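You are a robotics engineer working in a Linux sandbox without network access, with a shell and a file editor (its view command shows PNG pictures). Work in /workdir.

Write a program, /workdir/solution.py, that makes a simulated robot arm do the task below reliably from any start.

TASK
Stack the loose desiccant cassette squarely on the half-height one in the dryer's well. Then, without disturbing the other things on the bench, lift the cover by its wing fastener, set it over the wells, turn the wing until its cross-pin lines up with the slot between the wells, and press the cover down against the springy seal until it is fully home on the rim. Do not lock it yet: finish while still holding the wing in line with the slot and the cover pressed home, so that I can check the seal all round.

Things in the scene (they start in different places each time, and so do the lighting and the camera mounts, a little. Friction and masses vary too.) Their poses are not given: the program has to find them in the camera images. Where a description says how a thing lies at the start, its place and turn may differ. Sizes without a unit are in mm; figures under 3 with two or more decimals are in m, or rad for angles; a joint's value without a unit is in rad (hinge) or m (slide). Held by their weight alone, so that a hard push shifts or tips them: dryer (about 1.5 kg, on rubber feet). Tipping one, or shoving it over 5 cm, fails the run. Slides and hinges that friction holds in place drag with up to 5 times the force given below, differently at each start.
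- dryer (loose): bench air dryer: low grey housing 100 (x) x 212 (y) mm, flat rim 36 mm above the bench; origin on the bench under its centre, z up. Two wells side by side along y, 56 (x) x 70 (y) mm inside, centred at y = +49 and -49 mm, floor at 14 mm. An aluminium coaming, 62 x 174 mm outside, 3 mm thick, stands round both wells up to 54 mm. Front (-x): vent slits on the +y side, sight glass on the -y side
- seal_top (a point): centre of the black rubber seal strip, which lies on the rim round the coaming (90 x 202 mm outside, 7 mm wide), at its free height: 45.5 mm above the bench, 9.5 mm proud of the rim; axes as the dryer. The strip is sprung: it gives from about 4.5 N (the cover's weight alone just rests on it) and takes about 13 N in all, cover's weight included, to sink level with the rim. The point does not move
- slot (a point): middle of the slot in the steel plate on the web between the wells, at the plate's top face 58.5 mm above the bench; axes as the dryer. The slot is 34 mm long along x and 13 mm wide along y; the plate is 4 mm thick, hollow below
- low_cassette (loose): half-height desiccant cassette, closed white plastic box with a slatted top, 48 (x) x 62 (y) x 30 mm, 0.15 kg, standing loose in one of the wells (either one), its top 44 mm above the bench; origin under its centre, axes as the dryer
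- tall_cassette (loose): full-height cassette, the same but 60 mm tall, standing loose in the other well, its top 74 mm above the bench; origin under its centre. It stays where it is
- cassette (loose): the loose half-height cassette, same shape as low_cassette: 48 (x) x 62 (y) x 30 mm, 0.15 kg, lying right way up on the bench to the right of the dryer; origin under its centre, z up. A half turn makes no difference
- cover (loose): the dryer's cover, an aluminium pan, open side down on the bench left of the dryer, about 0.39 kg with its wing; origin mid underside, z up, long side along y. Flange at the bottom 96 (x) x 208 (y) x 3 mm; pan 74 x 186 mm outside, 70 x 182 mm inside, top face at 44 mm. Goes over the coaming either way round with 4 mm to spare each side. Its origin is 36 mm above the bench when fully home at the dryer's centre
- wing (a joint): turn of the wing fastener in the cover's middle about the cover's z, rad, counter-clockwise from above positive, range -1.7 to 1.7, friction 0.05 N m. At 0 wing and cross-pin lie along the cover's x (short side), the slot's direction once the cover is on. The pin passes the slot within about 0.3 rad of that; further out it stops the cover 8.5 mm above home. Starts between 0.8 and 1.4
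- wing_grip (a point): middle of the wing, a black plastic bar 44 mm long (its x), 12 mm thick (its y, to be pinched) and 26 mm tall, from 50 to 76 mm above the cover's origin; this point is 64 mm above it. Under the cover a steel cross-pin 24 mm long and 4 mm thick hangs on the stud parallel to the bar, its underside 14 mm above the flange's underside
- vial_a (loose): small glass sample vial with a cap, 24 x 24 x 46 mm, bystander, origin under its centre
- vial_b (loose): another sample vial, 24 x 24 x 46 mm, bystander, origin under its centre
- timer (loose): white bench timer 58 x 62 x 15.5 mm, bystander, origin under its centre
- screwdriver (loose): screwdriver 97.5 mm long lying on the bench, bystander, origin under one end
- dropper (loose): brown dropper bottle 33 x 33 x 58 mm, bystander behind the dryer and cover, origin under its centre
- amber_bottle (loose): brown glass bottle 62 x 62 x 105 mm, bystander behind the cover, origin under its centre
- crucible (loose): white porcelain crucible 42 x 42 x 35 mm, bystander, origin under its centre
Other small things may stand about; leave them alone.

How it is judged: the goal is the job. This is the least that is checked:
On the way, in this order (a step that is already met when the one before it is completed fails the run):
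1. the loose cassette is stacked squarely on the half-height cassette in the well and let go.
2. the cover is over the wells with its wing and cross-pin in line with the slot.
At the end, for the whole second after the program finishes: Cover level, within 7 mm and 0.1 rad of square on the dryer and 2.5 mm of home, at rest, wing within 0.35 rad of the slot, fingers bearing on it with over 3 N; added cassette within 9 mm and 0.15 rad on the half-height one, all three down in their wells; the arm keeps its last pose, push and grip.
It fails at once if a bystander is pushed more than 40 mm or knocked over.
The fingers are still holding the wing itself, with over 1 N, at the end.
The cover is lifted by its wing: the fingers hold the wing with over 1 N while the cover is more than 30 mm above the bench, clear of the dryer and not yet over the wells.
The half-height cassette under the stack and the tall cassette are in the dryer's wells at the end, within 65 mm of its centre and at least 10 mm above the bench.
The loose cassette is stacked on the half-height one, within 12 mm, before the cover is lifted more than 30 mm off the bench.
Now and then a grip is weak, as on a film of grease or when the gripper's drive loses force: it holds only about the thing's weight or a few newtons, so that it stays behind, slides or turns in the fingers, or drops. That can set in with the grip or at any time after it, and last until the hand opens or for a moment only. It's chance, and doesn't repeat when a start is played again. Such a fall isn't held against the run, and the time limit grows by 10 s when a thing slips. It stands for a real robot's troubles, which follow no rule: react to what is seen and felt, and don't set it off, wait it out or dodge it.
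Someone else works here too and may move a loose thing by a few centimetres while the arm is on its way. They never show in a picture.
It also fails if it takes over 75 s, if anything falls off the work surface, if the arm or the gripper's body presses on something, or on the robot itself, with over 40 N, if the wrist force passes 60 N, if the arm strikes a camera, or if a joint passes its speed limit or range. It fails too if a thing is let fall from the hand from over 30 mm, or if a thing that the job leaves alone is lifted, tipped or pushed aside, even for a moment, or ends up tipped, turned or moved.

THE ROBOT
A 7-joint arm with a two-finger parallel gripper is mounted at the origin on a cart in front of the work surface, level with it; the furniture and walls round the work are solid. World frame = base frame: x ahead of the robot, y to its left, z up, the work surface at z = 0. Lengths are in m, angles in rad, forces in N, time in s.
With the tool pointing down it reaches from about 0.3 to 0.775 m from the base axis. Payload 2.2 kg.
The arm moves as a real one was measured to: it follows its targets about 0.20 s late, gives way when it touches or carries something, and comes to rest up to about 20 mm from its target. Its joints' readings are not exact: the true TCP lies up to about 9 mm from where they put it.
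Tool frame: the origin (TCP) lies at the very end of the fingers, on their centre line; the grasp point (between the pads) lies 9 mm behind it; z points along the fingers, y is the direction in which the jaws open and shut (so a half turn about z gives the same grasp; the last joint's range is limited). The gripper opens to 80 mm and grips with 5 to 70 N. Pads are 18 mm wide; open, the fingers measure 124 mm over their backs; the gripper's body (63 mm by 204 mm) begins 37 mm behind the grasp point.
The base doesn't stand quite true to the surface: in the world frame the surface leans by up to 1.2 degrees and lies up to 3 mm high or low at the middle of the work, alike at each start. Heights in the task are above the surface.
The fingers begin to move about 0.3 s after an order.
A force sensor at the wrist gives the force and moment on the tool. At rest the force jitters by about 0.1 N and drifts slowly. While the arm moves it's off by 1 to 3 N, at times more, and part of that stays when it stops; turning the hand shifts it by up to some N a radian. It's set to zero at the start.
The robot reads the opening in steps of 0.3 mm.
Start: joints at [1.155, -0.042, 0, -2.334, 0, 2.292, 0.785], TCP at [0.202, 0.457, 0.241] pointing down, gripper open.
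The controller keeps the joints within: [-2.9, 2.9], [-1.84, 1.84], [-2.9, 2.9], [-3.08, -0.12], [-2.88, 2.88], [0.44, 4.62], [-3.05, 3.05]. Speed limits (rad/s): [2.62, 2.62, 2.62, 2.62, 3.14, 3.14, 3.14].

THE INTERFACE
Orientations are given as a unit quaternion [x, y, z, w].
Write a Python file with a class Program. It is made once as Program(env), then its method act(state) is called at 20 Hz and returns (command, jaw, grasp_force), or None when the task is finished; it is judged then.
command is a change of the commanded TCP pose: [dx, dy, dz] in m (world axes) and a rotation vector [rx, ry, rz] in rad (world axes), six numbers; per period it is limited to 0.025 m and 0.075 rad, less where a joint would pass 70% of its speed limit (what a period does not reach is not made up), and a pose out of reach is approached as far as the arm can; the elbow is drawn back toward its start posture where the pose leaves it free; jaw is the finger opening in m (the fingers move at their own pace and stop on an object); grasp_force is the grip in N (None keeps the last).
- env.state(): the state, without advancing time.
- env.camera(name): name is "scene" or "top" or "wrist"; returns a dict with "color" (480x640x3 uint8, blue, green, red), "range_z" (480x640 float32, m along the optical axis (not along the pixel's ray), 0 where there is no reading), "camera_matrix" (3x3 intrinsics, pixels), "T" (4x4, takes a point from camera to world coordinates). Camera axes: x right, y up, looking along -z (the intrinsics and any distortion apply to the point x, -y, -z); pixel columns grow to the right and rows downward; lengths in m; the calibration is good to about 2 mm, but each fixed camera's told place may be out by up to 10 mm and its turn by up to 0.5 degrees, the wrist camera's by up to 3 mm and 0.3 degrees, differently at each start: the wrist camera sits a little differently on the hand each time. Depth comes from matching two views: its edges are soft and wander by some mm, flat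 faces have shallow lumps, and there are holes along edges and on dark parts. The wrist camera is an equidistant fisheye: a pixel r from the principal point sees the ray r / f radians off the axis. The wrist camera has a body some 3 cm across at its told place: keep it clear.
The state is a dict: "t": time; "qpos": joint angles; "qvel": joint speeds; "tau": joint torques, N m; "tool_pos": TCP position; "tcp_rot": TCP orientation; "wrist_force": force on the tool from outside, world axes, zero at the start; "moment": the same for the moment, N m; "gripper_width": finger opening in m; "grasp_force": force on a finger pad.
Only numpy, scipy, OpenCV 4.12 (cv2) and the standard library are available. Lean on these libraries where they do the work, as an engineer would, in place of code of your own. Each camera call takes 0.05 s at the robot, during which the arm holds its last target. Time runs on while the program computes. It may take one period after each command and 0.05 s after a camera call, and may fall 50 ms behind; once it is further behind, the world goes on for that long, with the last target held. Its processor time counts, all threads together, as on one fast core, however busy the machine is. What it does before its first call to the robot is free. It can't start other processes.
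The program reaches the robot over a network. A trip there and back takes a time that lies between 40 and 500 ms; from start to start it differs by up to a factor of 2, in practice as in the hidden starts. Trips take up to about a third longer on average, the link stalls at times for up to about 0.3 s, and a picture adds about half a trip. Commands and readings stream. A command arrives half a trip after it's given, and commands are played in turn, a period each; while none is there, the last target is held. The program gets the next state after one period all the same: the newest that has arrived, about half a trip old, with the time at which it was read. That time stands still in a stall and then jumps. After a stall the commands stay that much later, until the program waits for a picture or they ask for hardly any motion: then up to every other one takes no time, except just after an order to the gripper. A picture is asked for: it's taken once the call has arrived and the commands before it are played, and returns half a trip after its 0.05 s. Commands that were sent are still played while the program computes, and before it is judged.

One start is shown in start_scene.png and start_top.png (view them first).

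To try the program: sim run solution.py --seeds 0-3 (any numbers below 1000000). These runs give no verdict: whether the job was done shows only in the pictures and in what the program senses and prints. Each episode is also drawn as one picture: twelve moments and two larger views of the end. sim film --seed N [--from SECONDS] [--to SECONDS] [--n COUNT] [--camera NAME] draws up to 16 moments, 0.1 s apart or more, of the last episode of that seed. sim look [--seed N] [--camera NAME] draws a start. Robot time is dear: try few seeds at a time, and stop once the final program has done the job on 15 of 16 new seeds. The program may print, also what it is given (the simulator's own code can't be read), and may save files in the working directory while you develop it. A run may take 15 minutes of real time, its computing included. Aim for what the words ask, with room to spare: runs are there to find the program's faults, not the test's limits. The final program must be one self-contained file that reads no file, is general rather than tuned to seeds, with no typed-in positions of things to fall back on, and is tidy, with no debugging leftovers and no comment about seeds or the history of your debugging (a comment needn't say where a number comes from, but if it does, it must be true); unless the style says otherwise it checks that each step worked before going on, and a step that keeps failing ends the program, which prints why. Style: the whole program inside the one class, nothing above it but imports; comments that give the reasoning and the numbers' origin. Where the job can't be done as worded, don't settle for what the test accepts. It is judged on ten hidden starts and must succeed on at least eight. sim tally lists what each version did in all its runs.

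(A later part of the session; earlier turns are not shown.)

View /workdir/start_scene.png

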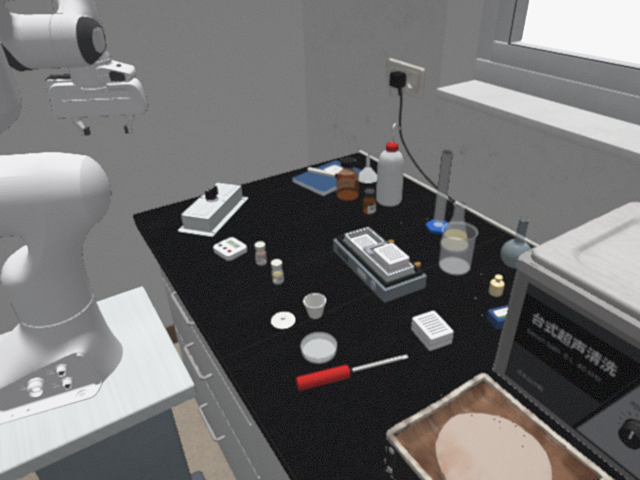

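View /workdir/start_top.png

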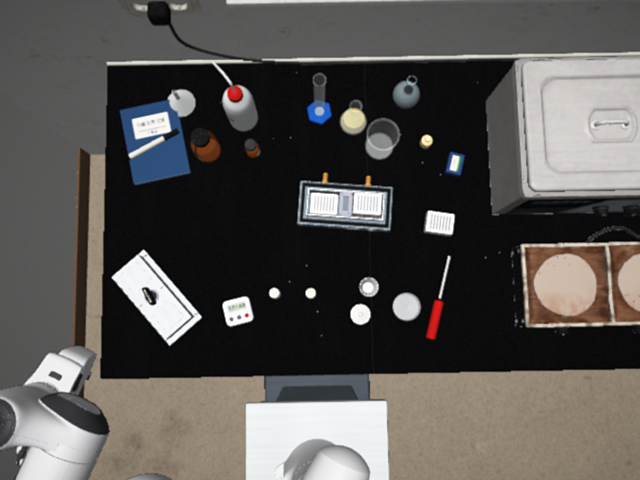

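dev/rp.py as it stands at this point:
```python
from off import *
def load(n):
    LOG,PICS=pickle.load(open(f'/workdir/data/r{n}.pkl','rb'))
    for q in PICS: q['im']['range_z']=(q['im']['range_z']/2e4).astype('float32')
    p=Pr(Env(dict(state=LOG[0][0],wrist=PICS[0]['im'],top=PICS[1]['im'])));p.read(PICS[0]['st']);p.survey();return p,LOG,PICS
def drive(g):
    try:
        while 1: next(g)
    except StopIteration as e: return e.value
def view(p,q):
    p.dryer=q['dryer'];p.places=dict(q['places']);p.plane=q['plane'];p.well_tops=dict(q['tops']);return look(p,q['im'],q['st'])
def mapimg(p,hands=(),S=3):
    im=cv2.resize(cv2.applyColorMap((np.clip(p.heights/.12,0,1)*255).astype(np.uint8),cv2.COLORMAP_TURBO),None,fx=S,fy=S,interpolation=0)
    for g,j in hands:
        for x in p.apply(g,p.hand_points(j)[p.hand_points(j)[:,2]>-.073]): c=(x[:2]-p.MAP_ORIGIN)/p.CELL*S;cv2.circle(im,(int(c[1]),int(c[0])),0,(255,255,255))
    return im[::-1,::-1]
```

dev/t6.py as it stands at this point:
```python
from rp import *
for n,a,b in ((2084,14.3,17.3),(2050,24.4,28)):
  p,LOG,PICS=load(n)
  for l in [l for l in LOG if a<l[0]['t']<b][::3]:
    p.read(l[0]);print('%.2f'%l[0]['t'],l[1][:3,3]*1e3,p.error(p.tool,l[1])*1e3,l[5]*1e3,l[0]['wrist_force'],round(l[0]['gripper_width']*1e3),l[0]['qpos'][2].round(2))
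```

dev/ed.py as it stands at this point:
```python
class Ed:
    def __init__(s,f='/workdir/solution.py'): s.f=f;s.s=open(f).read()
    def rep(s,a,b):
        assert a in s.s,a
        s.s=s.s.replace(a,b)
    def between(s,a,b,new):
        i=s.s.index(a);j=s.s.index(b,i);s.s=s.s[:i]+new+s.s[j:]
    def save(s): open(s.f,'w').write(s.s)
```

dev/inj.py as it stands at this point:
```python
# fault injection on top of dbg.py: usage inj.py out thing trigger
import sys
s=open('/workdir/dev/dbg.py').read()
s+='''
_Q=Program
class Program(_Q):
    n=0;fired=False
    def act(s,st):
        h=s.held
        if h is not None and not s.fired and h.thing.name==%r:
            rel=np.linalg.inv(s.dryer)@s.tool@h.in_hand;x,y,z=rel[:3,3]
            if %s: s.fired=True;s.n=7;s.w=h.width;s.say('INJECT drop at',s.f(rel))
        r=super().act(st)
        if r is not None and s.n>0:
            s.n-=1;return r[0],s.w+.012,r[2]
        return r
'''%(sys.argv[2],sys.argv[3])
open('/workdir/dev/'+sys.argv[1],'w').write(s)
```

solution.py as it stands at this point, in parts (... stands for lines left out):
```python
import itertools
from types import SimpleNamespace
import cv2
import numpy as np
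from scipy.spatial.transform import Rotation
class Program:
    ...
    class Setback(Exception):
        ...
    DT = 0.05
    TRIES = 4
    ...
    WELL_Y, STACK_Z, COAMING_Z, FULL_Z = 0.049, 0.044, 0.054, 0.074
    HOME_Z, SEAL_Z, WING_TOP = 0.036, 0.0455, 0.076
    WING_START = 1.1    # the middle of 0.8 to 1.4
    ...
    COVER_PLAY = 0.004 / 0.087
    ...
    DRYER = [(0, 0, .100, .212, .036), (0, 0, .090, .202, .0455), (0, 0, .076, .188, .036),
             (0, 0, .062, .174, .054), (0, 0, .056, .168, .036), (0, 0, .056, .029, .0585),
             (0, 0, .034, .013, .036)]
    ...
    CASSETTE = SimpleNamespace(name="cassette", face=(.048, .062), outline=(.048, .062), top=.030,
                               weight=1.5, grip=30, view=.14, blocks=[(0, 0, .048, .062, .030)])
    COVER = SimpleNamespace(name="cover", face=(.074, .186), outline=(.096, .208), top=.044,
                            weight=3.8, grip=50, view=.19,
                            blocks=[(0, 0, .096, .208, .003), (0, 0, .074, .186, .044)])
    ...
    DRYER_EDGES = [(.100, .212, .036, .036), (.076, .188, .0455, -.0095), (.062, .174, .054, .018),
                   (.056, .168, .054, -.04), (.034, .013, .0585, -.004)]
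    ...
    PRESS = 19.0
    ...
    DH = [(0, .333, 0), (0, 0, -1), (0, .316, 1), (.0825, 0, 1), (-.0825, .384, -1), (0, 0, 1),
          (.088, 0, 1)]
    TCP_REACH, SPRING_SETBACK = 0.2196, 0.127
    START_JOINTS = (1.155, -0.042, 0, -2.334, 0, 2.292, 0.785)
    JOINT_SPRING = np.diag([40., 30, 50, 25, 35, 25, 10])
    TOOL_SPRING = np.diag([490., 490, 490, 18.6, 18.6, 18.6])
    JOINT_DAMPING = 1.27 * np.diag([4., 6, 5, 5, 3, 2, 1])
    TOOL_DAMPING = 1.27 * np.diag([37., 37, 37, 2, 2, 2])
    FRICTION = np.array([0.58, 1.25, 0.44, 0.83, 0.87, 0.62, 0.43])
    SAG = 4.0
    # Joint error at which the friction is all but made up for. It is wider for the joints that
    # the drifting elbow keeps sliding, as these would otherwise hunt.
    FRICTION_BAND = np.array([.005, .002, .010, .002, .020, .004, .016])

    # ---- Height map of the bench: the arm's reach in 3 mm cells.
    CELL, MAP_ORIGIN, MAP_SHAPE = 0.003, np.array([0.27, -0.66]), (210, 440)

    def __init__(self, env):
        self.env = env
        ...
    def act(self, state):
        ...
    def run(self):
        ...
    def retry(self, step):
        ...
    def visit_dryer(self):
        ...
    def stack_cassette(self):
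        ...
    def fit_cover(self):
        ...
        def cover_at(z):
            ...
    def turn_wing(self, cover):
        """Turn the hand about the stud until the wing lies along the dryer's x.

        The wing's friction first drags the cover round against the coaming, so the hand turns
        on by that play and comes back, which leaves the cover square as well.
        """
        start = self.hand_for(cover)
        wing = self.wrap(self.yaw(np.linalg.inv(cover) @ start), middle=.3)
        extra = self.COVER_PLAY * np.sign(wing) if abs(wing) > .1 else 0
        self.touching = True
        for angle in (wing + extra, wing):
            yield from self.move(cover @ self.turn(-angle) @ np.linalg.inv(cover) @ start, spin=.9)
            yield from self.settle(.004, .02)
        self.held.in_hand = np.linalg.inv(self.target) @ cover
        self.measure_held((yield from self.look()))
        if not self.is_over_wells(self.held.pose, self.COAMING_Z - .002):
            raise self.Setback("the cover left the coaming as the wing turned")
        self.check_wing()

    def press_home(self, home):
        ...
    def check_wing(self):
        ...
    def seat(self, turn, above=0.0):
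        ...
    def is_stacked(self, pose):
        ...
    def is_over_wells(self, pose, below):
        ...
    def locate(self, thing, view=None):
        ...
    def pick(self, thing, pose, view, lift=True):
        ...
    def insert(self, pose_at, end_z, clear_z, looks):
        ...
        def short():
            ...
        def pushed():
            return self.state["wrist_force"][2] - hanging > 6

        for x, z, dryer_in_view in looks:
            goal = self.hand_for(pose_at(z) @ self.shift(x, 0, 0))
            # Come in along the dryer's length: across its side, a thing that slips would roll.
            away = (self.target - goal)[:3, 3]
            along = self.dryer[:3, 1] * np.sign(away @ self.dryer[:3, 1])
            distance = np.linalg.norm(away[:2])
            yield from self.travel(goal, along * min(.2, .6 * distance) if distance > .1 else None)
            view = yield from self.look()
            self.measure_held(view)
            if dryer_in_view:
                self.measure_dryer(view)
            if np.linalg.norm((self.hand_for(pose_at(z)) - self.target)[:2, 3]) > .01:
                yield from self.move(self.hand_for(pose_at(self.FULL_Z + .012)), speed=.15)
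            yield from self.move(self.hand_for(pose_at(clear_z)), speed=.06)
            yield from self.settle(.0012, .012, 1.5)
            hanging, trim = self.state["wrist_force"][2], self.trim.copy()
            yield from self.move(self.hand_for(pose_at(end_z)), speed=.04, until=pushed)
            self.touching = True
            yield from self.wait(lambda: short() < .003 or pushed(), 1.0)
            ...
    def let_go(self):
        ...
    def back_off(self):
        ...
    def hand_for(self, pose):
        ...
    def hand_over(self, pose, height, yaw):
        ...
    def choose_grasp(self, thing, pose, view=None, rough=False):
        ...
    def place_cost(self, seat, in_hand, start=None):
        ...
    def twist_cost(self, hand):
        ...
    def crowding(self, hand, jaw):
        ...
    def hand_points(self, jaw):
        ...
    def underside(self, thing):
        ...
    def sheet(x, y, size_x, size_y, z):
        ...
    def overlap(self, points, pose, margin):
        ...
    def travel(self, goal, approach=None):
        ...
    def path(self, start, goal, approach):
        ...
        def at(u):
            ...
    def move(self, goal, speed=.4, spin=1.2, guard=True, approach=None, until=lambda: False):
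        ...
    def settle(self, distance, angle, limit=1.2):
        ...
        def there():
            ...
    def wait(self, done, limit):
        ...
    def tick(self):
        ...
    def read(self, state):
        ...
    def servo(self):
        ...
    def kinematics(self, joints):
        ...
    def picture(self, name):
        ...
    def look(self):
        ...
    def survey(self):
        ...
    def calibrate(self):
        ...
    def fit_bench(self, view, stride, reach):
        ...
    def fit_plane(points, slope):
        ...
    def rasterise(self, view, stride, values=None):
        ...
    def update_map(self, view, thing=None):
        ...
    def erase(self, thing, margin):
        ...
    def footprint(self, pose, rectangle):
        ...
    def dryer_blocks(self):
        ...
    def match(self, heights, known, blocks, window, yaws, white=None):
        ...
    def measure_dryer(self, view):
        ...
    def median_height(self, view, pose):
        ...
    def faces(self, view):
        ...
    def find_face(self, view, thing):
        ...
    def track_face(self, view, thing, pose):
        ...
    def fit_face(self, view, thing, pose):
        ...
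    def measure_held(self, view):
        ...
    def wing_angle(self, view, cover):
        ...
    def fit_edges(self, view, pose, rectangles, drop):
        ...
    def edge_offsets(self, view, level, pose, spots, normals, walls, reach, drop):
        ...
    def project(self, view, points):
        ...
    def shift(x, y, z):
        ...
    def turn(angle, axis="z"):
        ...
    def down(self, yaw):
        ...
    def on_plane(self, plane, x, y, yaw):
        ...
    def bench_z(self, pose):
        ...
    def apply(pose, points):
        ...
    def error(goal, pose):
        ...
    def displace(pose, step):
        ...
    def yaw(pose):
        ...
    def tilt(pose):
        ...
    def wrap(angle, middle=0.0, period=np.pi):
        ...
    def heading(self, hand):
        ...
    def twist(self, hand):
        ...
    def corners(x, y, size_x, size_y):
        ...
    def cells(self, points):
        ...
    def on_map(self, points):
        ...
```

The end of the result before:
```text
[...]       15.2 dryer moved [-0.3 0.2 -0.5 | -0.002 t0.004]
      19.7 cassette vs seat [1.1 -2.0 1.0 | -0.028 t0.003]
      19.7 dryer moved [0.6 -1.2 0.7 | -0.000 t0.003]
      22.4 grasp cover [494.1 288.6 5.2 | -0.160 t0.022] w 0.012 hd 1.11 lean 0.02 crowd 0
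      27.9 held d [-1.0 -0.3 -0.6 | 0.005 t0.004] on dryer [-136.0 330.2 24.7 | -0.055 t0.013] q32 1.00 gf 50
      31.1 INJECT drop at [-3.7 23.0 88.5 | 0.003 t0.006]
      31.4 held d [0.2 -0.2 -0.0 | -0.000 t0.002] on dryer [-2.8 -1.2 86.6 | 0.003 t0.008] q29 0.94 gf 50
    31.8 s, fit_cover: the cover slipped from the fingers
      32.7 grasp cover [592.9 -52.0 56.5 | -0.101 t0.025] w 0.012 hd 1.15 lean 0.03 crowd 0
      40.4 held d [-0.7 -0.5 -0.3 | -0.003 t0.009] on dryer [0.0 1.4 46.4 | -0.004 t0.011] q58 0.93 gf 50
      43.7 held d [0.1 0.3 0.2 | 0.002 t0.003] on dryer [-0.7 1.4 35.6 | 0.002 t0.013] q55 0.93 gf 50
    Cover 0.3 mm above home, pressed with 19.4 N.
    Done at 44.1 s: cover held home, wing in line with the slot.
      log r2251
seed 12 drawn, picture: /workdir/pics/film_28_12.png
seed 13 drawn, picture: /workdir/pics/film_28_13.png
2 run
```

```bash
cd /workdir; cat > dev/t6.py <<'E'
from rp import *
for n in sys.argv[1:]:
  p,LOG,PICS=load(n);k=[i for i in range(1,len(LOG)) if LOG[i-1][3]==0 and LOG[i][3]>.05][-1]
  o=[]
  for j in (-22,-14,-7,0,6,10):
    l=LOG[k+j];p.read(l[0]);o.append(p.error(p.tool,l[1])[:2]*1e3)
  print(n,*o,LOG[k][5]*1e3)
  i=max(i for i,q in enumerate(PICS) if q['held'] and q['held'][0]=='cassette')
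  v=view(p,PICS[i]);p.measure_dryer(v);d1=p.dryer;tall=max(p.well_tops,key=p.well_tops.get);p.low_side=-tall
  b=d1@p.shift(0,tall*.049,.044);r1=p.track_face(v,p.CASSETTE,b)
  v=view(p,PICS[i+1]);p.measure_dryer(v);d2=p.dryer;r2=p.track_face(v,p.CASSETTE,d2@p.shift(0,tall*.049,.044));r=p.track_face(v,p.CASSETTE,p.seat(0))
  print('    tall in dryer: hover',r1 is not None and xyz(np.linalg.inv(d1)@r1),'after',xyz(np.linalg.inv(d2)@r2),'stack',xyz(np.linalg.inv(p.seat(0))@r),'d',xyz(np.linalg.inv(d1)@d2))
E
python3 dev/t6.py 2215 2217 2250 2251
```

```text
2215 [ 0.1 -1. ] [ 0.5 -0.6] [ 0.7 -0.9] [-0.4 -1. ] [-0. -1.] [-0. -1.] [ 0.7  0.7  0.1 -0.4 -4.7 -4.4]
    tall in dryer: hover False after [  0.3 -48.   44.5  11.1] stack [ -0.3  -1.6   0.6 -11.5] d [-1.5 -1.2 -0.  -0.4]
2217 [-0.6 -0.9] [ 0.4 -0.7] [ 0.4 -0.7] [-0.2 -1.6] [ 0.5 -1.1] [ 0.5 -1.1] [ 0.6  1.   0.3  2.9 -4.3 -1.4]
    tall in dryer: hover False after [  0.6 -46.9  44.5  14.2] stack [ 1.  -2.1  0.5 21.6] d [-1.4 -1.5 -0.5  0.1]
2250 [-0.4  1.1] [-1.  -0.1] [-0.8 -0.3] [-0.5 -0.9] [ 0.4 -1.1] [ 0.4 -1.1] [ 0.7 -0.9  0.1 -5.  -5.4 -0.4]
    tall in dryer: hover [-0.4 47.9 44.3  2.4] after [ 0.  48.4 44.4  8.5] stack [ 0.8 -1.7  0.4 -6.7] d [ 0.1 -1.4  0.7 -1.9]
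2251 [-0.6  0.4] [ 0.1 -0.4] [0.1 0.1] [-0.4  0.4] [ 0.4 -0.2] [ 0.3 -0.2] [ 0.8 -0.3  0.1  5.1 -5.4 -1.2]
    tall in dryer: hover [-0.8 49.2 44.  -5.5] after [-0.4 49.9 44.2  6.9] stack [  0.6  -0.9   0.2 -29.7] d [ 0.6 -1.2  0.7 -0. ]
```

```bash
cd /workdir; cat > dev/e1.py <<'E'
from ed import Ed
e=Ed()
e.rep("[.005, .002, .010,","[.003, .002, .008,")
e.rep("""                self.touching = True
                yield from self.move(rest, speed=.08)
""","""                self.touching = True
                yield from self.move(self.shift(0, 0, (rest - self.target)[2, 3]) @ self.target, speed=.08)
""")
e.save()
E
python3 dev/e1.py; sed -n 1,420p solution.py
```

```bash
cd /workdir; python3 dev/mk.py; cat > dev/inj2.py <<'E'
import sys
s=open('/workdir/dev/dbg.py').read()
s+='''
_Q=Program
class Program(_Q):
    on=False;fired=False
    def act(s,st):
        h=s.held
        if h is not None and not s.fired and h.thing.name==%r:
            rel=np.linalg.inv(s.dryer)@s.tool@h.in_hand;x,y,z=rel[:3,3];yaw=s.yaw(np.linalg.inv(s.dryer)@s.tool)
            if %s: s.fired=s.on=True;s.say('INJECT weak at',s.f(rel))
        r=super().act(st)
        if r is not None and s.on:
            if r[1]>0: s.on=False
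            else: return r[0],r[1],5
        return r
'''%(sys.argv[2],sys.argv[3])
open('/workdir/dev/'+sys.argv[1],'w').write(s)
E
python3 dev/inj2.py i1.py cover "abs(y)<.01 and z<.05 and yaw<.7"; python3 dev/inj2.py i2.py cover "s.load<-15"; python3 dev/inj.py i3.py cassette "abs(y)<.2 and z>.05"
(sim run dev/i1.py --seeds 16; sim run dev/i2.py --seeds 17; sim run dev/i3.py --seeds 18-19) | cut -c1-150
```

```text
import itertools
from types import SimpleNamespace

import cv2
import numpy as np
from scipy.spatial.transform import Rotation


class Program:
    """Stack the cassette in the dryer, fit the cover, line up its wing and hold it home.

    The top camera only says roughly where things are. Every fit is steered by the wrist
    camera, which measures the held thing and the dryer in one picture, so that the errors of
    the joint readings and of the camera's mount cancel. The job is a generator that yields
    once a control period. Poses are 4x4 matrices in the frame of the joint readings; units
    are m, rad, N and s. Sizes of things are those of the task sheet.
    """

    class Setback(Exception):
        """A step did not work; it may be tried again."""

    DT = 0.05
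    TRIES = 4

    # ---- Things. Blocks are (centre x, centre y, size x, size y, top), in painting order.
    WELL_Y, STACK_Z, COAMING_Z, FULL_Z = 0.049, 0.044, 0.054, 0.074
    HOME_Z, SEAL_Z, WING_TOP = 0.036, 0.0455, 0.076
    WING_START = 1.1    # the middle of 0.8 to 1.4
    # The pan has 4 mm of play at the ends of a coaming 87 mm in half length.
    COVER_PLAY = 0.004 / 0.087
    # The slot plate's 29 mm width was read off the wrist pictures.
    DRYER = [(0, 0, .100, .212, .036), (0, 0, .090, .202, .0455), (0, 0, .076, .188, .036),
             (0, 0, .062, .174, .054), (0, 0, .056, .168, .036), (0, 0, .056, .029, .0585),
             (0, 0, .034, .013, .036)]
    # face: the flat top; outline: the widest footprint; view: the TCP height at which
    # the wrist camera takes it in whole.
    # The grip forces give over ten times the weight in friction at a coefficient of 0.5.
    CASSETTE = SimpleNamespace(name="cassette", face=(.048, .062), outline=(.048, .062), top=.030,
                               weight=1.5, grip=30, view=.14, blocks=[(0, 0, .048, .062, .030)])
    COVER = SimpleNamespace(name="cover", face=(.074, .186), outline=(.096, .208), top=.044,
                            weight=3.8, grip=50, view=.19,
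                            blocks=[(0, 0, .096, .208, .003), (0, 0, .074, .186, .044)])
    # Rectangles (size x, size y, height, wall) whose edges show as steps in depth: housing, seal,
    # coaming (twice) and slot. The wall goes down outside the rectangle or, if negative, inside.
    DRYER_EDGES = [(.100, .212, .036, .036), (.076, .188, .0455, -.0095), (.062, .174, .054, .018),
                   (.056, .168, .054, -.04), (.034, .013, .0585, -.004)]
    # The seal takes 13 N, of which the cover's weight gives 3.8 N; this leaves over 6 N to
    # spare with the force sensor 3 N off.
    PRESS = 19.0

    # ---- Arm. Modified DH rows (a, d, twist) of the Franka arm, which reproduce tool_pos from
    # qpos. Springs, damping, friction and sag are those of a model matched to logged free moves.
    DH = [(0, .333, 0), (0, 0, -1), (0, .316, 1), (.0825, 0, 1), (-.0825, .384, -1), (0, 0, 1),
          (.088, 0, 1)]
    TCP_REACH, SPRING_SETBACK = 0.2196, 0.127
    START_JOINTS = (1.155, -0.042, 0, -2.334, 0, 2.292, 0.785)
    JOINT_SPRING = np.diag([40., 30, 50, 25, 35, 25, 10])
    TOOL_SPRING = np.diag([490., 490, 490, 18.6, 18.6, 18.6])
    JOINT_DAMPING = 1.27 * np.diag([4., 6, 5, 5, 3, 2, 1])
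    TOOL_DAMPING = 1.27 * np.diag([37., 37, 37, 2, 2, 2])
    FRICTION = np.array([0.58, 1.25, 0.44, 0.83, 0.87, 0.62, 0.43])
    SAG = 4.0
    # Joint error at which the friction is all but made up for. It is wider for the joints that
    # the drifting elbow keeps sliding, as these would otherwise hunt.
    FRICTION_BAND = np.array([.003, .002, .008, .002, .020, .004, .016])

    # ---- Height map of the bench: the arm's reach in 3 mm cells.
    CELL, MAP_ORIGIN, MAP_SHAPE = 0.003, np.array([0.27, -0.66]), (210, 440)

    def __init__(self, env):
        self.env = env
        self.cache = {}
        self.command = self.kinematics(self.START_JOINTS)[0]
        self.target = self.command.copy()
        self.recent = [self.target] * 16
        self.friction_sign, self.trim = np.zeros(7), np.zeros(6)
        self.jaw, self.grip = 0.08, 30
        self.load = 0.0          # downward force that the tool is to carry; negative to press
        self.touching = False    # in contact the position error is not to be trimmed away
        self.held = None
        # Until it is seen which well is the full one, both are taken as half way.
        self.well_tops = {1: .059, -1: .059}
        self.job = self.run()
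        self.read(env.state())

    def act(self, state):
        self.read(state)
        try:
            next(self.job)
        except StopIteration:
            return None
        except self.Setback as why:
            print(f"Stopped at {state['t']:.1f} s: {why}")
            return None
        return self.servo(), self.jaw, self.grip

    # ================================================================ the job

    def run(self):
        self.survey()
        yield from self.retry(self.visit_dryer)
        yield from self.retry(self.stack_cassette)
        yield from self.retry(self.fit_cover)
        print(f"Done at {self.state['t']:.1f} s: cover held home, wing in line with the slot.")

    def retry(self, step):
        for _ in range(self.TRIES):
            try:
                return (yield from step())
            except self.Setback as why:
                reason = why
                print(f"{self.state['t']:.1f} s, {step.__name__}: {why}")
                yield from self.back_off()
        raise self.Setback(f"{step.__name__} failed {self.TRIES} times, last because {reason}")

    def visit_dryer(self):
        """Measure the dryer, on the way to the cassette, and see which well is half empty."""
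        rough = self.dryer
        yield from self.travel(self.hand_over(rough @ self.shift(-.02, 0, 0), .18, self.yaw(rough)))
        view = yield from self.look()
        self.measure_dryer(view)
        tops = [self.median_height(view, self.dryer @ self.shift(0, side * self.WELL_Y, 0))
                for side in (1, -1)]
        if not np.allclose(sorted(tops), (self.STACK_Z, self.FULL_Z), atol=.006):
            raise self.Setback("the wells do not hold one low and one tall cassette")
        self.low_side = 1 if tops[0] < tops[1] else -1
        self.well_tops = dict(zip((1, -1), tops))
        # The depth's scale is out by up to a percent or so; the tall cassette serves as a gauge.
        self.depth_scale = max(tops) / self.FULL_Z
        self.update_map(view)

    def stack_cassette(self):
        thing = self.CASSETTE
        pose, view = yield from self.locate(thing)
        # After a slip it may have dropped into place by itself.
        if not self.is_stacked(pose):
            yield from self.pick(thing, pose, view)
            # Of the two half turns, take the one that suits the hand best at the well.
            turn = min((0, np.pi), key=lambda a: self.place_cost(self.seat(a), self.held.in_hand))
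            # From 12 mm over the coaming the camera sees the dryer round the cassette.
            yield from self.insert(lambda z: self.seat(turn, z - self.STACK_Z), self.STACK_Z - .002,
                                   self.COAMING_Z + .005, [(0, self.COAMING_Z + .012, True)] * 2)
            yield from self.let_go()
            yield from self.move(self.shift(0, 0, .035) @ self.target)
        # The hand is turned as it will be when it brings the cover, which will hide the dryer:
        # this picture both checks the stack and aims the cover.
        between = self.dryer @ self.shift(0, self.low_side * self.WELL_Y / 2, 0)
        yield from self.travel(self.hand_over(between, .17, self.yaw(self.dryer) + self.WING_START))
        pose, view = yield from self.locate(thing, (yield from self.look()))
        if not self.is_stacked(pose):
            raise self.Setback("the cassette does not sit squarely on the low one")
        self.well_tops[self.low_side] = self.FULL_Z
        self.measure_dryer(view)
        self.update_map(view)

    def fit_cover(self):
        thing = self.COVER
        pose, view = yield from self.locate(thing)
        # After a slip the cover may already lie over the coaming; then it need not be lifted.
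        seated = self.is_over_wells(pose, self.SEAL_Z + .002)
        yield from self.pick(thing, pose, view, lift=not seated)
        half = 0 if (self.dryer[:3, 0] @ pose[:3, 0]) > 0 else np.pi

        def cover_at(z):
            return self.dryer @ self.shift(0, 0, z) @ self.turn(half)

        # The cover hangs 2 mm above the seal, 6.5 mm down the coaming, while the wing turns.
        hang = self.SEAL_Z + .002
        if not seated:
            # The dryer is looked for anew only if the cover catches: that takes a look from
            # 55 mm to one side, where the cover would tip off the dryer if it slipped.
            aside = -.055 * np.sign(np.linalg.inv(self.held.in_hand)[0, 0])
            yield from self.insert(cover_at, hang, self.FULL_Z + .006,
                                   [(0, self.FULL_Z + .012, False), (aside, self.FULL_Z + .016, True)])
        self.held.rest = cover_at(self.SEAL_Z)
        yield from self.turn_wing(cover_at(hang))
        yield from self.press_home(cover_at(self.HOME_Z))

    def turn_wing(self, cover):
        """Turn the hand about the stud until the wing lies along the dryer's x.

        The wing's friction first drags the cover round against the coaming, so the hand turns
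        on by that play and comes back, which leaves the cover square as well.
        """
        start = self.hand_for(cover)
        wing = self.wrap(self.yaw(np.linalg.inv(cover) @ start), middle=.3)
        extra = self.COVER_PLAY * np.sign(wing) if abs(wing) > .1 else 0
        self.touching = True
        for angle in (wing + extra, wing):
            yield from self.move(cover @ self.turn(-angle) @ np.linalg.inv(cover) @ start, spin=.9)
            yield from self.settle(.004, .02)
        self.held.in_hand = np.linalg.inv(self.target) @ cover
        self.measure_held((yield from self.look()))
        if not self.is_over_wells(self.held.pose, self.COAMING_Z - .002):
            raise self.Setback("the cover left the coaming as the wing turned")
        self.check_wing()

    def press_home(self, home):
        """Sink the cover onto the rim, bring the push to PRESS and check by eye."""
        cover = self.target @ self.held.in_hand
        sink = (cover[:3, 3] - home[:3, 3]) @ home[:3, 2] + .001
        start, unloaded = self.target, self.state["wrist_force"][2] + self.held.thing.weight
        for part in np.linspace(0, 1, 24):
            self.target = self.shift(*(-sink * part * home[:3, 2])) @ start
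            self.load = -self.PRESS * part
            yield from self.tick()
        for count in range(30):
            if count > 10:
                short = self.PRESS - (self.state["wrist_force"][2] - unloaded)
                self.load -= self.DT * np.clip(short, -5, 5)
            yield from self.tick()
        view = yield from self.look()
        self.measure_held(view)
        cover = self.held.pose
        top = (np.linalg.inv(view.bench) @ cover)[2, 3] + self.COVER.top
        gap = top / self.depth_scale - self.COVER.top - self.HOME_Z
        push = self.state["wrist_force"][2] - unloaded
        print(f"Cover {gap * 1e3:.1f} mm above home, pressed with {push:.1f} N.")
        if gap > .002 or push < 12 or not self.is_over_wells(cover, self.SEAL_Z):
            raise self.Setback("the cover did not go home")
        self.check_wing()
        yield from self.tick()

    def check_wing(self):
        """The wing lies flat between the pads, so the hand's turn is the wing's."""
        askew = self.wrap(self.yaw(np.linalg.inv(self.dryer) @ self.tool))
        if abs(askew) > .1:
            raise self.Setback(f"the wing is {askew:.2f} rad off the slot")

    def seat(self, turn, above=0.0):
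        """Pose of the loose cassette on the low one, in the middle of the well."""
        return (self.dryer @ self.shift(0, self.low_side * self.WELL_Y, self.STACK_Z + above)
                @ self.turn(turn))

    def is_stacked(self, pose):
        off = np.linalg.inv(self.seat(0)) @ pose
        return (np.abs(off[:2, 3]).max() < .006 and abs(off[2, 3]) < .0025
                and self.tilt(off) < .06 and abs(self.wrap(self.yaw(off))) < .1)

    def is_over_wells(self, pose, below):
        off = np.linalg.inv(self.dryer) @ pose
        return (np.abs(off[:2, 3]).max() < .0065 and .03 < off[2, 3] < below
                and self.tilt(off) < .05 and abs(self.wrap(self.yaw(off))) < .08)

    # ================================================================ handling

    def locate(self, thing, view=None):
        """Find a thing with the wrist camera, from higher up if it is not where it was."""
        for height in (0, .1):
            if view is None:
                guess = self.places[thing.name]
                if np.linalg.norm((guess - self.target)[:2, 3]) < .1:
                    yaw = self.yaw(self.target)
                elif thing is self.COVER:
                    yaw = self.wrap(self.yaw(guess), self.yaw(self.dryer)) + self.WING_START
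                else:
                    yaw = self.yaw(self.choose_grasp(thing, guess, rough=True)[0])
                yield from self.travel(self.hand_over(guess, thing.view + height, yaw))
                view = yield from self.look()
            pose = self.find_face(view, thing)
            if pose is not None:
                self.places[thing.name] = pose
                self.update_map(view, thing)
                return pose, view
            view = None
        raise self.Setback(f"the {thing.name} is not to be seen lying right way up")

    def pick(self, thing, pose, view, lift=True):
        """Grip a thing, after a last look from close by as someone may have moved it."""
        for _ in range(3):
            grasp, width = self.choose_grasp(thing, pose, view)
            self.jaw = min(.08, width + .02)
            # 45 mm up, the fingertips are over 20 mm above either thing's highest point.
            yield from self.travel(self.shift(0, 0, .045) @ grasp)
            view = yield from self.look()
            seen = self.track_face(view, thing, pose)
            if seen is not None and np.linalg.norm((seen - pose)[:3, 3]) < .005:
                grasp, pose = seen @ np.linalg.inv(pose) @ grasp, seen
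                break
            pose, view = yield from self.locate(thing)
        else:
            raise self.Setback(f"the {thing.name} keeps moving")
        self.places[thing.name] = pose
        yield from self.move(self.shift(0, 0, .025) @ grasp, speed=.08)
        yield from self.settle(.002, .02)
        yield from self.move(grasp, speed=.06)
        yield from self.settle(.002, .02)
        if np.linalg.norm((self.tool - grasp)[:3, 3]) > .005:
            raise self.Setback(f"the fingers did not get down round the {thing.name}")

        self.jaw, self.grip, self.touching = 0.0, thing.grip, True
        yield from self.wait(lambda: self.state["grasp_force"] > .7 * thing.grip, 2.0)
        yield from self.wait(lambda: False, .15)
        if abs(self.state["gripper_width"] - width) > .004:
            raise self.Setback(f"the fingers did not close squarely on the {thing.name}")
        # `rest` is where the thing can be put down again.
        self.held = SimpleNamespace(thing=thing, pose=pose, rest=pose, under_way=False,
                                    width=self.state["gripper_width"],
                                    in_hand=np.linalg.inv(self.tool) @ pose)
        self.load = thing.weight
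        if lift:
            # A short trial lift shows a weak grip while a fall is still harmless.
            yield from self.move(self.shift(0, 0, .02) @ grasp, speed=.07)
            self.touching = False
            self.measure_held((yield from self.look()))
            self.held.under_way = True

    def insert(self, pose_at, end_z, clear_z, looks):
        """Carry the held thing to the dryer, line it up over its 4 mm fit and lower it in.

        pose_at(z) is its pose on the dryer at that height. Each try begins with a look from
        (x, z, whether the dryer is in view), lines up at clear_z and goes down to end_z.
        """
        def short():
            return (np.linalg.inv(pose_at(end_z)) @ self.tool @ self.held.in_hand)[2, 3]

        def pushed():
            return self.state["wrist_force"][2] - hanging > 6

        for x, z, dryer_in_view in looks:
            goal = self.hand_for(pose_at(z) @ self.shift(x, 0, 0))
            # Come in along the dryer's length: across its side, a thing that slips would roll.
            away = (self.target - goal)[:3, 3]
            along = self.dryer[:3, 1] * np.sign(away @ self.dryer[:3, 1])
            distance = np.linalg.norm(away[:2])
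            yield from self.travel(goal, along * min(.2, .6 * distance) if distance > .1 else None)
            view = yield from self.look()
            self.measure_held(view)
            if dryer_in_view:
                self.measure_dryer(view)
            if np.linalg.norm((self.hand_for(pose_at(z)) - self.target)[:2, 3]) > .01:
                yield from self.move(self.hand_for(pose_at(self.FULL_Z + .012)), speed=.15)
            yield from self.move(self.hand_for(pose_at(clear_z)), speed=.06)
            yield from self.settle(.0012, .012, 1.5)
            hanging, trim = self.state["wrist_force"][2], self.trim.copy()
            yield from self.move(self.hand_for(pose_at(end_z)), speed=.04, until=pushed)
            self.touching = True
            yield from self.wait(lambda: short() < .003 or pushed(), 1.0)
            # An edge stops it at least 6.5 mm short.
            if short() < .005:
                self.held.under_way = False
                return
            print(f"{self.state['t']:.1f} s: the {self.held.thing.name} caught on an edge")
            self.trim = trim
            yield from self.move(self.hand_for(pose_at(z)), speed=.1, guard=False)
            self.touching = False
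        raise self.Setback(f"the {self.held.thing.name} does not go in")

    def let_go(self):
        """Open just enough to free the thing: there is little room beside the wells."""
        self.places[self.held.thing.name] = self.tool @ self.held.in_hand
        self.jaw = min(.08, self.held.width + .014)
        self.held, self.load = None, 0.0
        yield from self.wait(lambda: self.state["gripper_width"] > self.jaw - .003, 1.5)
        self.touching = False

    def back_off(self):
        """After a setback, put down what is still in the hand, open and rise clear."""
        if self.touching or np.linalg.norm(self.state["wrist_force"]) > 15:
            self.target = self.tool
        if self.held is not None:
            self.load, self.held.under_way = self.held.thing.weight, True
            try:
                # Readings are late: wait for one that tells whether the thing is still there.
                yield from self.wait(lambda: False, .3)
                rest = self.hand_for(self.held.rest)
                if np.linalg.norm((rest - self.target)[:2, 3]) > .008:
                    yield from self.travel(self.shift(0, 0, .02) @ rest)
                self.touching = True
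                yield from self.move(self.shift(0, 0, (rest - self.target)[2, 3]) @ self.target, speed=.08)
                yield from self.settle(.002, .05, .6)
                yield from self.let_go()
            except self.Setback:
                pass
        if self.held is not None and self.state["gripper_width"] > self.held.width - .003:
            yield from self.let_go()
        elif self.jaw == 0:
            self.jaw = self.state["gripper_width"] + .014
            yield from self.wait(lambda: False, .4)
        self.held, self.load, self.touching = None, 0.0, False
        yield from self.move(self.shift(0, 0, .05) @ self.target, guard=False)

    def hand_for(self, pose):
        return pose @ np.linalg.inv(self.held.in_hand)

    def hand_over(self, pose, height, yaw):
        return self.shift(*pose[:2, 3], self.bench_z(pose) + height) @ self.down(yaw)

    # ================================================================ planning

    def choose_grasp(self, thing, pose, view=None, rough=False):
        """The least awkward grasp that keeps the hand clear: (hand pose, width gripped).

        The hand may lean about the jaws' axis, which leaves the pads flat on the thing; it
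        leans further only the way that raises the camera, which otherwise sees too flat.
        """
        if thing is self.COVER:
            # Tips 56 mm up: the pads lie on the wing alone, 6 mm above its hub. The second
            # option would put the camera on the near side of the dryer.
            wing = self.wing_angle(view, pose)
            far = self.wrap(self.yaw(pose), self.yaw(self.dryer)) - self.yaw(pose)
            options = [(far + wing + flip, .012, z, 0, lean, 3 * flip + 100 * (z - .056))
                       for flip in (0, np.pi) for z in (.056, .062) for lean in (0, .25, -.25)]
        else:
            # In the well the tips must stay above the coaming (10 mm up the cassette) or, when
            # gripping lengthwise, above the slot plate (14.5 mm).
            options = [(yaw + flip, width, z + .009 * np.sin(abs(lean)), along, lean,
                        cost + 60 * abs(along))
                       for yaw, width, z, cost in ((np.pi / 2, .048, .015, 0), (0, .062, .0185, 1.2))
                       for flip in (0, np.pi) for along in (0, .01, -.01)
                       for lean in (0, .25, -.25, .5)]
        ranked = []
        for yaw, width, z, along, lean, cost in options:
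            grasp = (pose @ self.turn(yaw) @ self.shift(along, 0, z) @ self.down(0)
                     @ self.turn(lean, "y"))
            cost += 4 * abs(lean) + self.twist_cost(grasp)
            cost += .6 * abs(self.heading(grasp) - self.heading(self.tool))
            ranked.append((cost, len(ranked), grasp, width))
        best = (np.inf, None, None)
        for cost, _, grasp, width in sorted(ranked):
```

```text
seed 16: ran (64.49 s, 1.06 s of it while the program computed)
  peaks (forces smoothed over 0.04 s; joint_speed as a share of its limit): {'wrist_N': 19.1, 'joint_speed': 0.44}; upsets: ['cassette was moved 20 mm
  printed:
      4.3 dryer moved [8.7 6.9 2.9 | 0.043 t0.004]
      6.4 cassette vs seat [27.3 -132.1 -45.2 | 0.502 t0.004]
      6.4 grasp cassette [504.7 -327.7 14.7 | 0.444 t0.024] w 0.062 hd 0.45 lean 0.24 crowd 1
    11.7 s, stack_cassette: the grip on the cassette is weak
      16.3 cassette vs seat [26.9 -134.4 -44.6 | 0.491 t0.003]
      16.3 grasp cassette [504.2 -330.0 15.3 | 0.433 t0.030] w 0.062 hd 0.44 lean 0.24 crowd 1
      22.4 held d [0.5 -0.4 -0.2 | 0.005 t0.005] on dryer [29.7 -181.8 19.8 | 0.507 t0.008] q25 0.97 gf 30
      24.8 held d [-0.1 -0.1 0.1 | -0.001 t0.002] on dryer [-2.2 -46.1 70.3 | -0.003 t0.005] q22 0.90 gf 30
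      24.8 dryer moved [1.0 1.4 -0.4 | 0.002 t0.003]
      30.2 cassette vs seat [-0.7 -3.1 1.2 | -0.001 t0.003]
      30.2 dryer moved [-0.8 -2.9 0.6 | -0.001 t0.006]
      33.0 grasp cover [383.4 261.4 4.7 | 1.133 t0.024] w 0.012 hd 2.13 lean 0.02 crowd 0
      38.9 held d [1.1 0.9 -0.4 | 0.002 t0.003] on dryer [-126.9 403.7 28.4 | 1.188 t0.014] q38 0.91 gf 50
      43.0 held d [-0.1 0.0 -0.0 | 0.001 t0.002] on dryer [-2.3 0.1 86.8 | 0.006 t0.011] q36 0.87 gf 50
      48.2 INJECT weak at [1.1 -0.2 48.0 | -0.299 t0.004]
    48.8 s, fit_cover: the grip on the cover is weak
      52.1 grasp cover [488.2 -148.7 57.7 | -0.018 t0.030] w 0.012 hd 0.14 lean 0.03 crowd 0
      59.1 held d [-1.1 -1.0 -0.2 | -0.017 t0.006] on dryer [1.3 0.9 48.2 | -0.015 t0.007] q57 0.94 gf 50
      62.5 held d [0.2 -0.1 0.2 | -0.001 t0.003] on dryer [-0.5 1.7 36.1 | -0.015 t0.014] q57 0.94 gf 50
    Cover 0.3 mm above home, pressed with 18.2 N.
    Done at 62.9 s: cover held home, wing in line with the slot.
      log r2344
seed 16 drawn, picture: /workdir/pics/film_29_16.png
1 run
seed 17: ran (55.02 s, 1.06 s of it while the program computed)
  peaks (forces smoothed over 0.04 s; joint_speed as a share of its limit): {'wrist_N': 18.23, 'joint_speed': 0.53}
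  printed:
      3.8 dryer moved [15.4 -7.6 4.4 | 0.047 t0.015]
      7.1 cassette vs seat [-42.3 -396.3 -46.5 | 0.112 t0.007]
      7.1 grasp cassette [474.6 -355.2 15.8 | 0.059 t0.030] w 0.048 hd 1.63 lean 0.03 crowd 0
      12.8 held d [0.3 0.1 -0.2 | -0.010 t0.002] on dryer [-40.1 -346.6 18.3 | 0.112 t0.002] q31 0.93 gf 30
      16.7 held d [0.0 -0.1 -0.0 | 0.004 t0.000] on dryer [-1.3 48.0 64.4 | -0.003 t0.006] q31 0.93 gf 30
      16.7 dryer moved [1.4 1.3 -0.1 | 0.003 t0.005]
      21.4 cassette vs seat [-0.0 -3.4 0.6 | -0.008 t0.005]
      21.4 dryer moved [-0.3 -1.8 0.6 | -0.003 t0.003]
      23.6 grasp cover [543.2 243.6 6.1 | 0.350 t0.025] w 0.012 hd 1.44 lean 0.02 crowd 0
      29.2 held d [0.8 0.5 -0.5 | 0.003 t0.001] on dryer [-6.3 255.8 23.3 | 0.402 t0.007] q36 1.00 gf 50
      32.3 held d [-0.0 0.4 0.1 | -0.002 t0.001] on dryer [-2.7 -1.2 88.0 | 0.005 t0.007] q33 0.98 gf 50
      39.2 held d [-0.4 -0.4 0.2 | -0.007 t0.011] on dryer [-0.3 -0.5 46.9 | -0.014 t0.011] q58 0.94 gf 50
      40.5 INJECT weak at [-2.5 -0.3 39.5 | -0.010 t0.015]
    40.9 s, fit_cover: the grip on the cover is weak
      44.0 grasp cover [532.7 -12.7 55.5 | -0.047 t0.029] w 0.012 hd -0.05 lean 0.03 crowd 0
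      49.6 held d [-0.1 0.1 -0.3 | 0.007 t0.006] on dryer [-0.5 -0.7 46.8 | 0.006 t0.009] q56 0.94 gf 50
      53.0 held d [0.3 -0.1 0.2 | -0.001 t0.005] on dryer [-1.7 -0.4 35.3 | 0.006 t0.016] q56 0.93 gf 50
    Cover 0.3 mm above home, pressed with 17.6 N.
    Done at 53.5 s: cover held home, wing in line with the slot.
      log r2367
seed 17 drawn, picture: /workdir/pics/film_30_17.png
1 run
seed 18: ran (13.21 s, 0.88 s of it while the program computed)
  peaks (forces smoothed over 0.04 s; joint_speed as a share of its limit): {'wrist_N': 3.0, 'joint_speed': 0.25}; upsets: ['cassette was moved 35 mm 
  printed:
      4.1 dryer moved [2.9 -11.0 19.3 | 0.006 t0.014]
      6.0 cassette vs seat [20.8 -197.3 -45.1 | -1.388 t0.003]
    6.0 s, stack_cassette: there is no room to grip the cassette
      7.7 cassette vs seat [21.2 -197.4 -44.6 | -1.378 t0.004]
    7.7 s, stack_cassette: there is no room to grip the cassette
      9.3 cassette vs seat [21.2 -198.0 -44.6 | -1.382 t0.003]
    9.3 s, stack_cassette: there is no room to grip the cassette
      10.9 cassette vs seat [21.1 -198.1 -44.5 | -1.385 t0.003]
    10.9 s, stack_cassette: there is no room to grip the cassette
    Stopped at 11.8 s: stack_cassette failed 4 times, last because there is no room to grip the cassette
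      log r2386
seed 19: ran (55.08 s, 1.24 s of it while the program computed)
  peaks (forces smoothed over 0.04 s; joint_speed as a share of its limit): {'wrist_N': 20.41, 'joint_speed': 0.36}
  printed:
      3.9 dryer moved [-0.6 -9.8 13.2 | -0.005 t0.011]
      7.4 cassette vs seat [158.7 -360.6 -45.6 | 0.581 t0.002]
      7.4 grasp cassette [576.8 -330.1 14.8 | 0.375 t0.027] w 0.048 hd 1.95 lean 0.03 crowd 0
      17.7 held d [0.3 0.4 -0.0 | -0.007 t0.004] on dryer [159.0 -310.5 19.6 | 0.576 t0.006] q19 0.80 gf 30
      19.9 INJECT drop at [79.4 -198.5 85.5 | 0.271 t0.010]
    20.6 s, stack_cassette: the cassette slipped from the fingers
      22.3 cassette vs seat [14.5 -106.0 30.2 | 0.073 t0.005]
      22.3 grasp cassette [487.2 -49.7 83.2 | -0.132 t0.021] w 0.048 hd 1.44 lean 0.02 crowd 0
      26.9 held d [-0.4 -0.6 -0.1 | 0.001 t0.000] on dryer [15.2 -57.1 96.1 | 0.071 t0.003] q18 0.91 gf 30
      28.7 held d [0.1 0.3 -0.0 | -0.001 t0.001] on dryer [-1.6 48.5 64.6 | -0.005 t0.004] q18 0.91 gf 30
      28.7 dryer moved [0.2 1.8 -0.0 | 0.004 t0.005]
      33.8 cassette vs seat [0.6 -2.0 0.6 | 0.002 t0.001]
      33.8 dryer moved [-0.1 -1.9 0.2 | -0.004 t0.004]
      35.8 grasp cover [516.3 279.3 4.4 | 0.751 t0.021] w 0.012 hd 1.59 lean 0.02 crowd 0
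      40.8 held d [0.5 0.3 -0.2 | -0.000 t0.002] on dryer [-24.6 274.7 24.1 | 0.949 t0.006] q44 0.92 gf 50
      43.8 held d [-0.0 -0.1 0.1 | 0.001 t0.002] on dryer [-2.4 0.1 88.1 | 0.001 t0.010] q43 0.91 gf 50
      50.0 held d [-0.0 -0.3 0.1 | -0.001 t0.008] on dryer [0.1 -0.2 47.2 | -0.009 t0.006] q57 0.93 gf 50
      53.2 held d [-0.3 0.3 0.2 | -0.008 t0.005] on dryer [-1.1 0.2 36.2 | -0.010 t0.012] q54 0.96 gf 50
    Cover 0.3 mm above home, pressed with 19.8 N.
    Done at 53.5 s: cover held home, wing in line with the slot.
      log r2387
seed 18 drawn, picture: /workdir/pics/film_32_18.png
seed 19 drawn, picture: /workdir/pics/film_32_19.png
2 run
```

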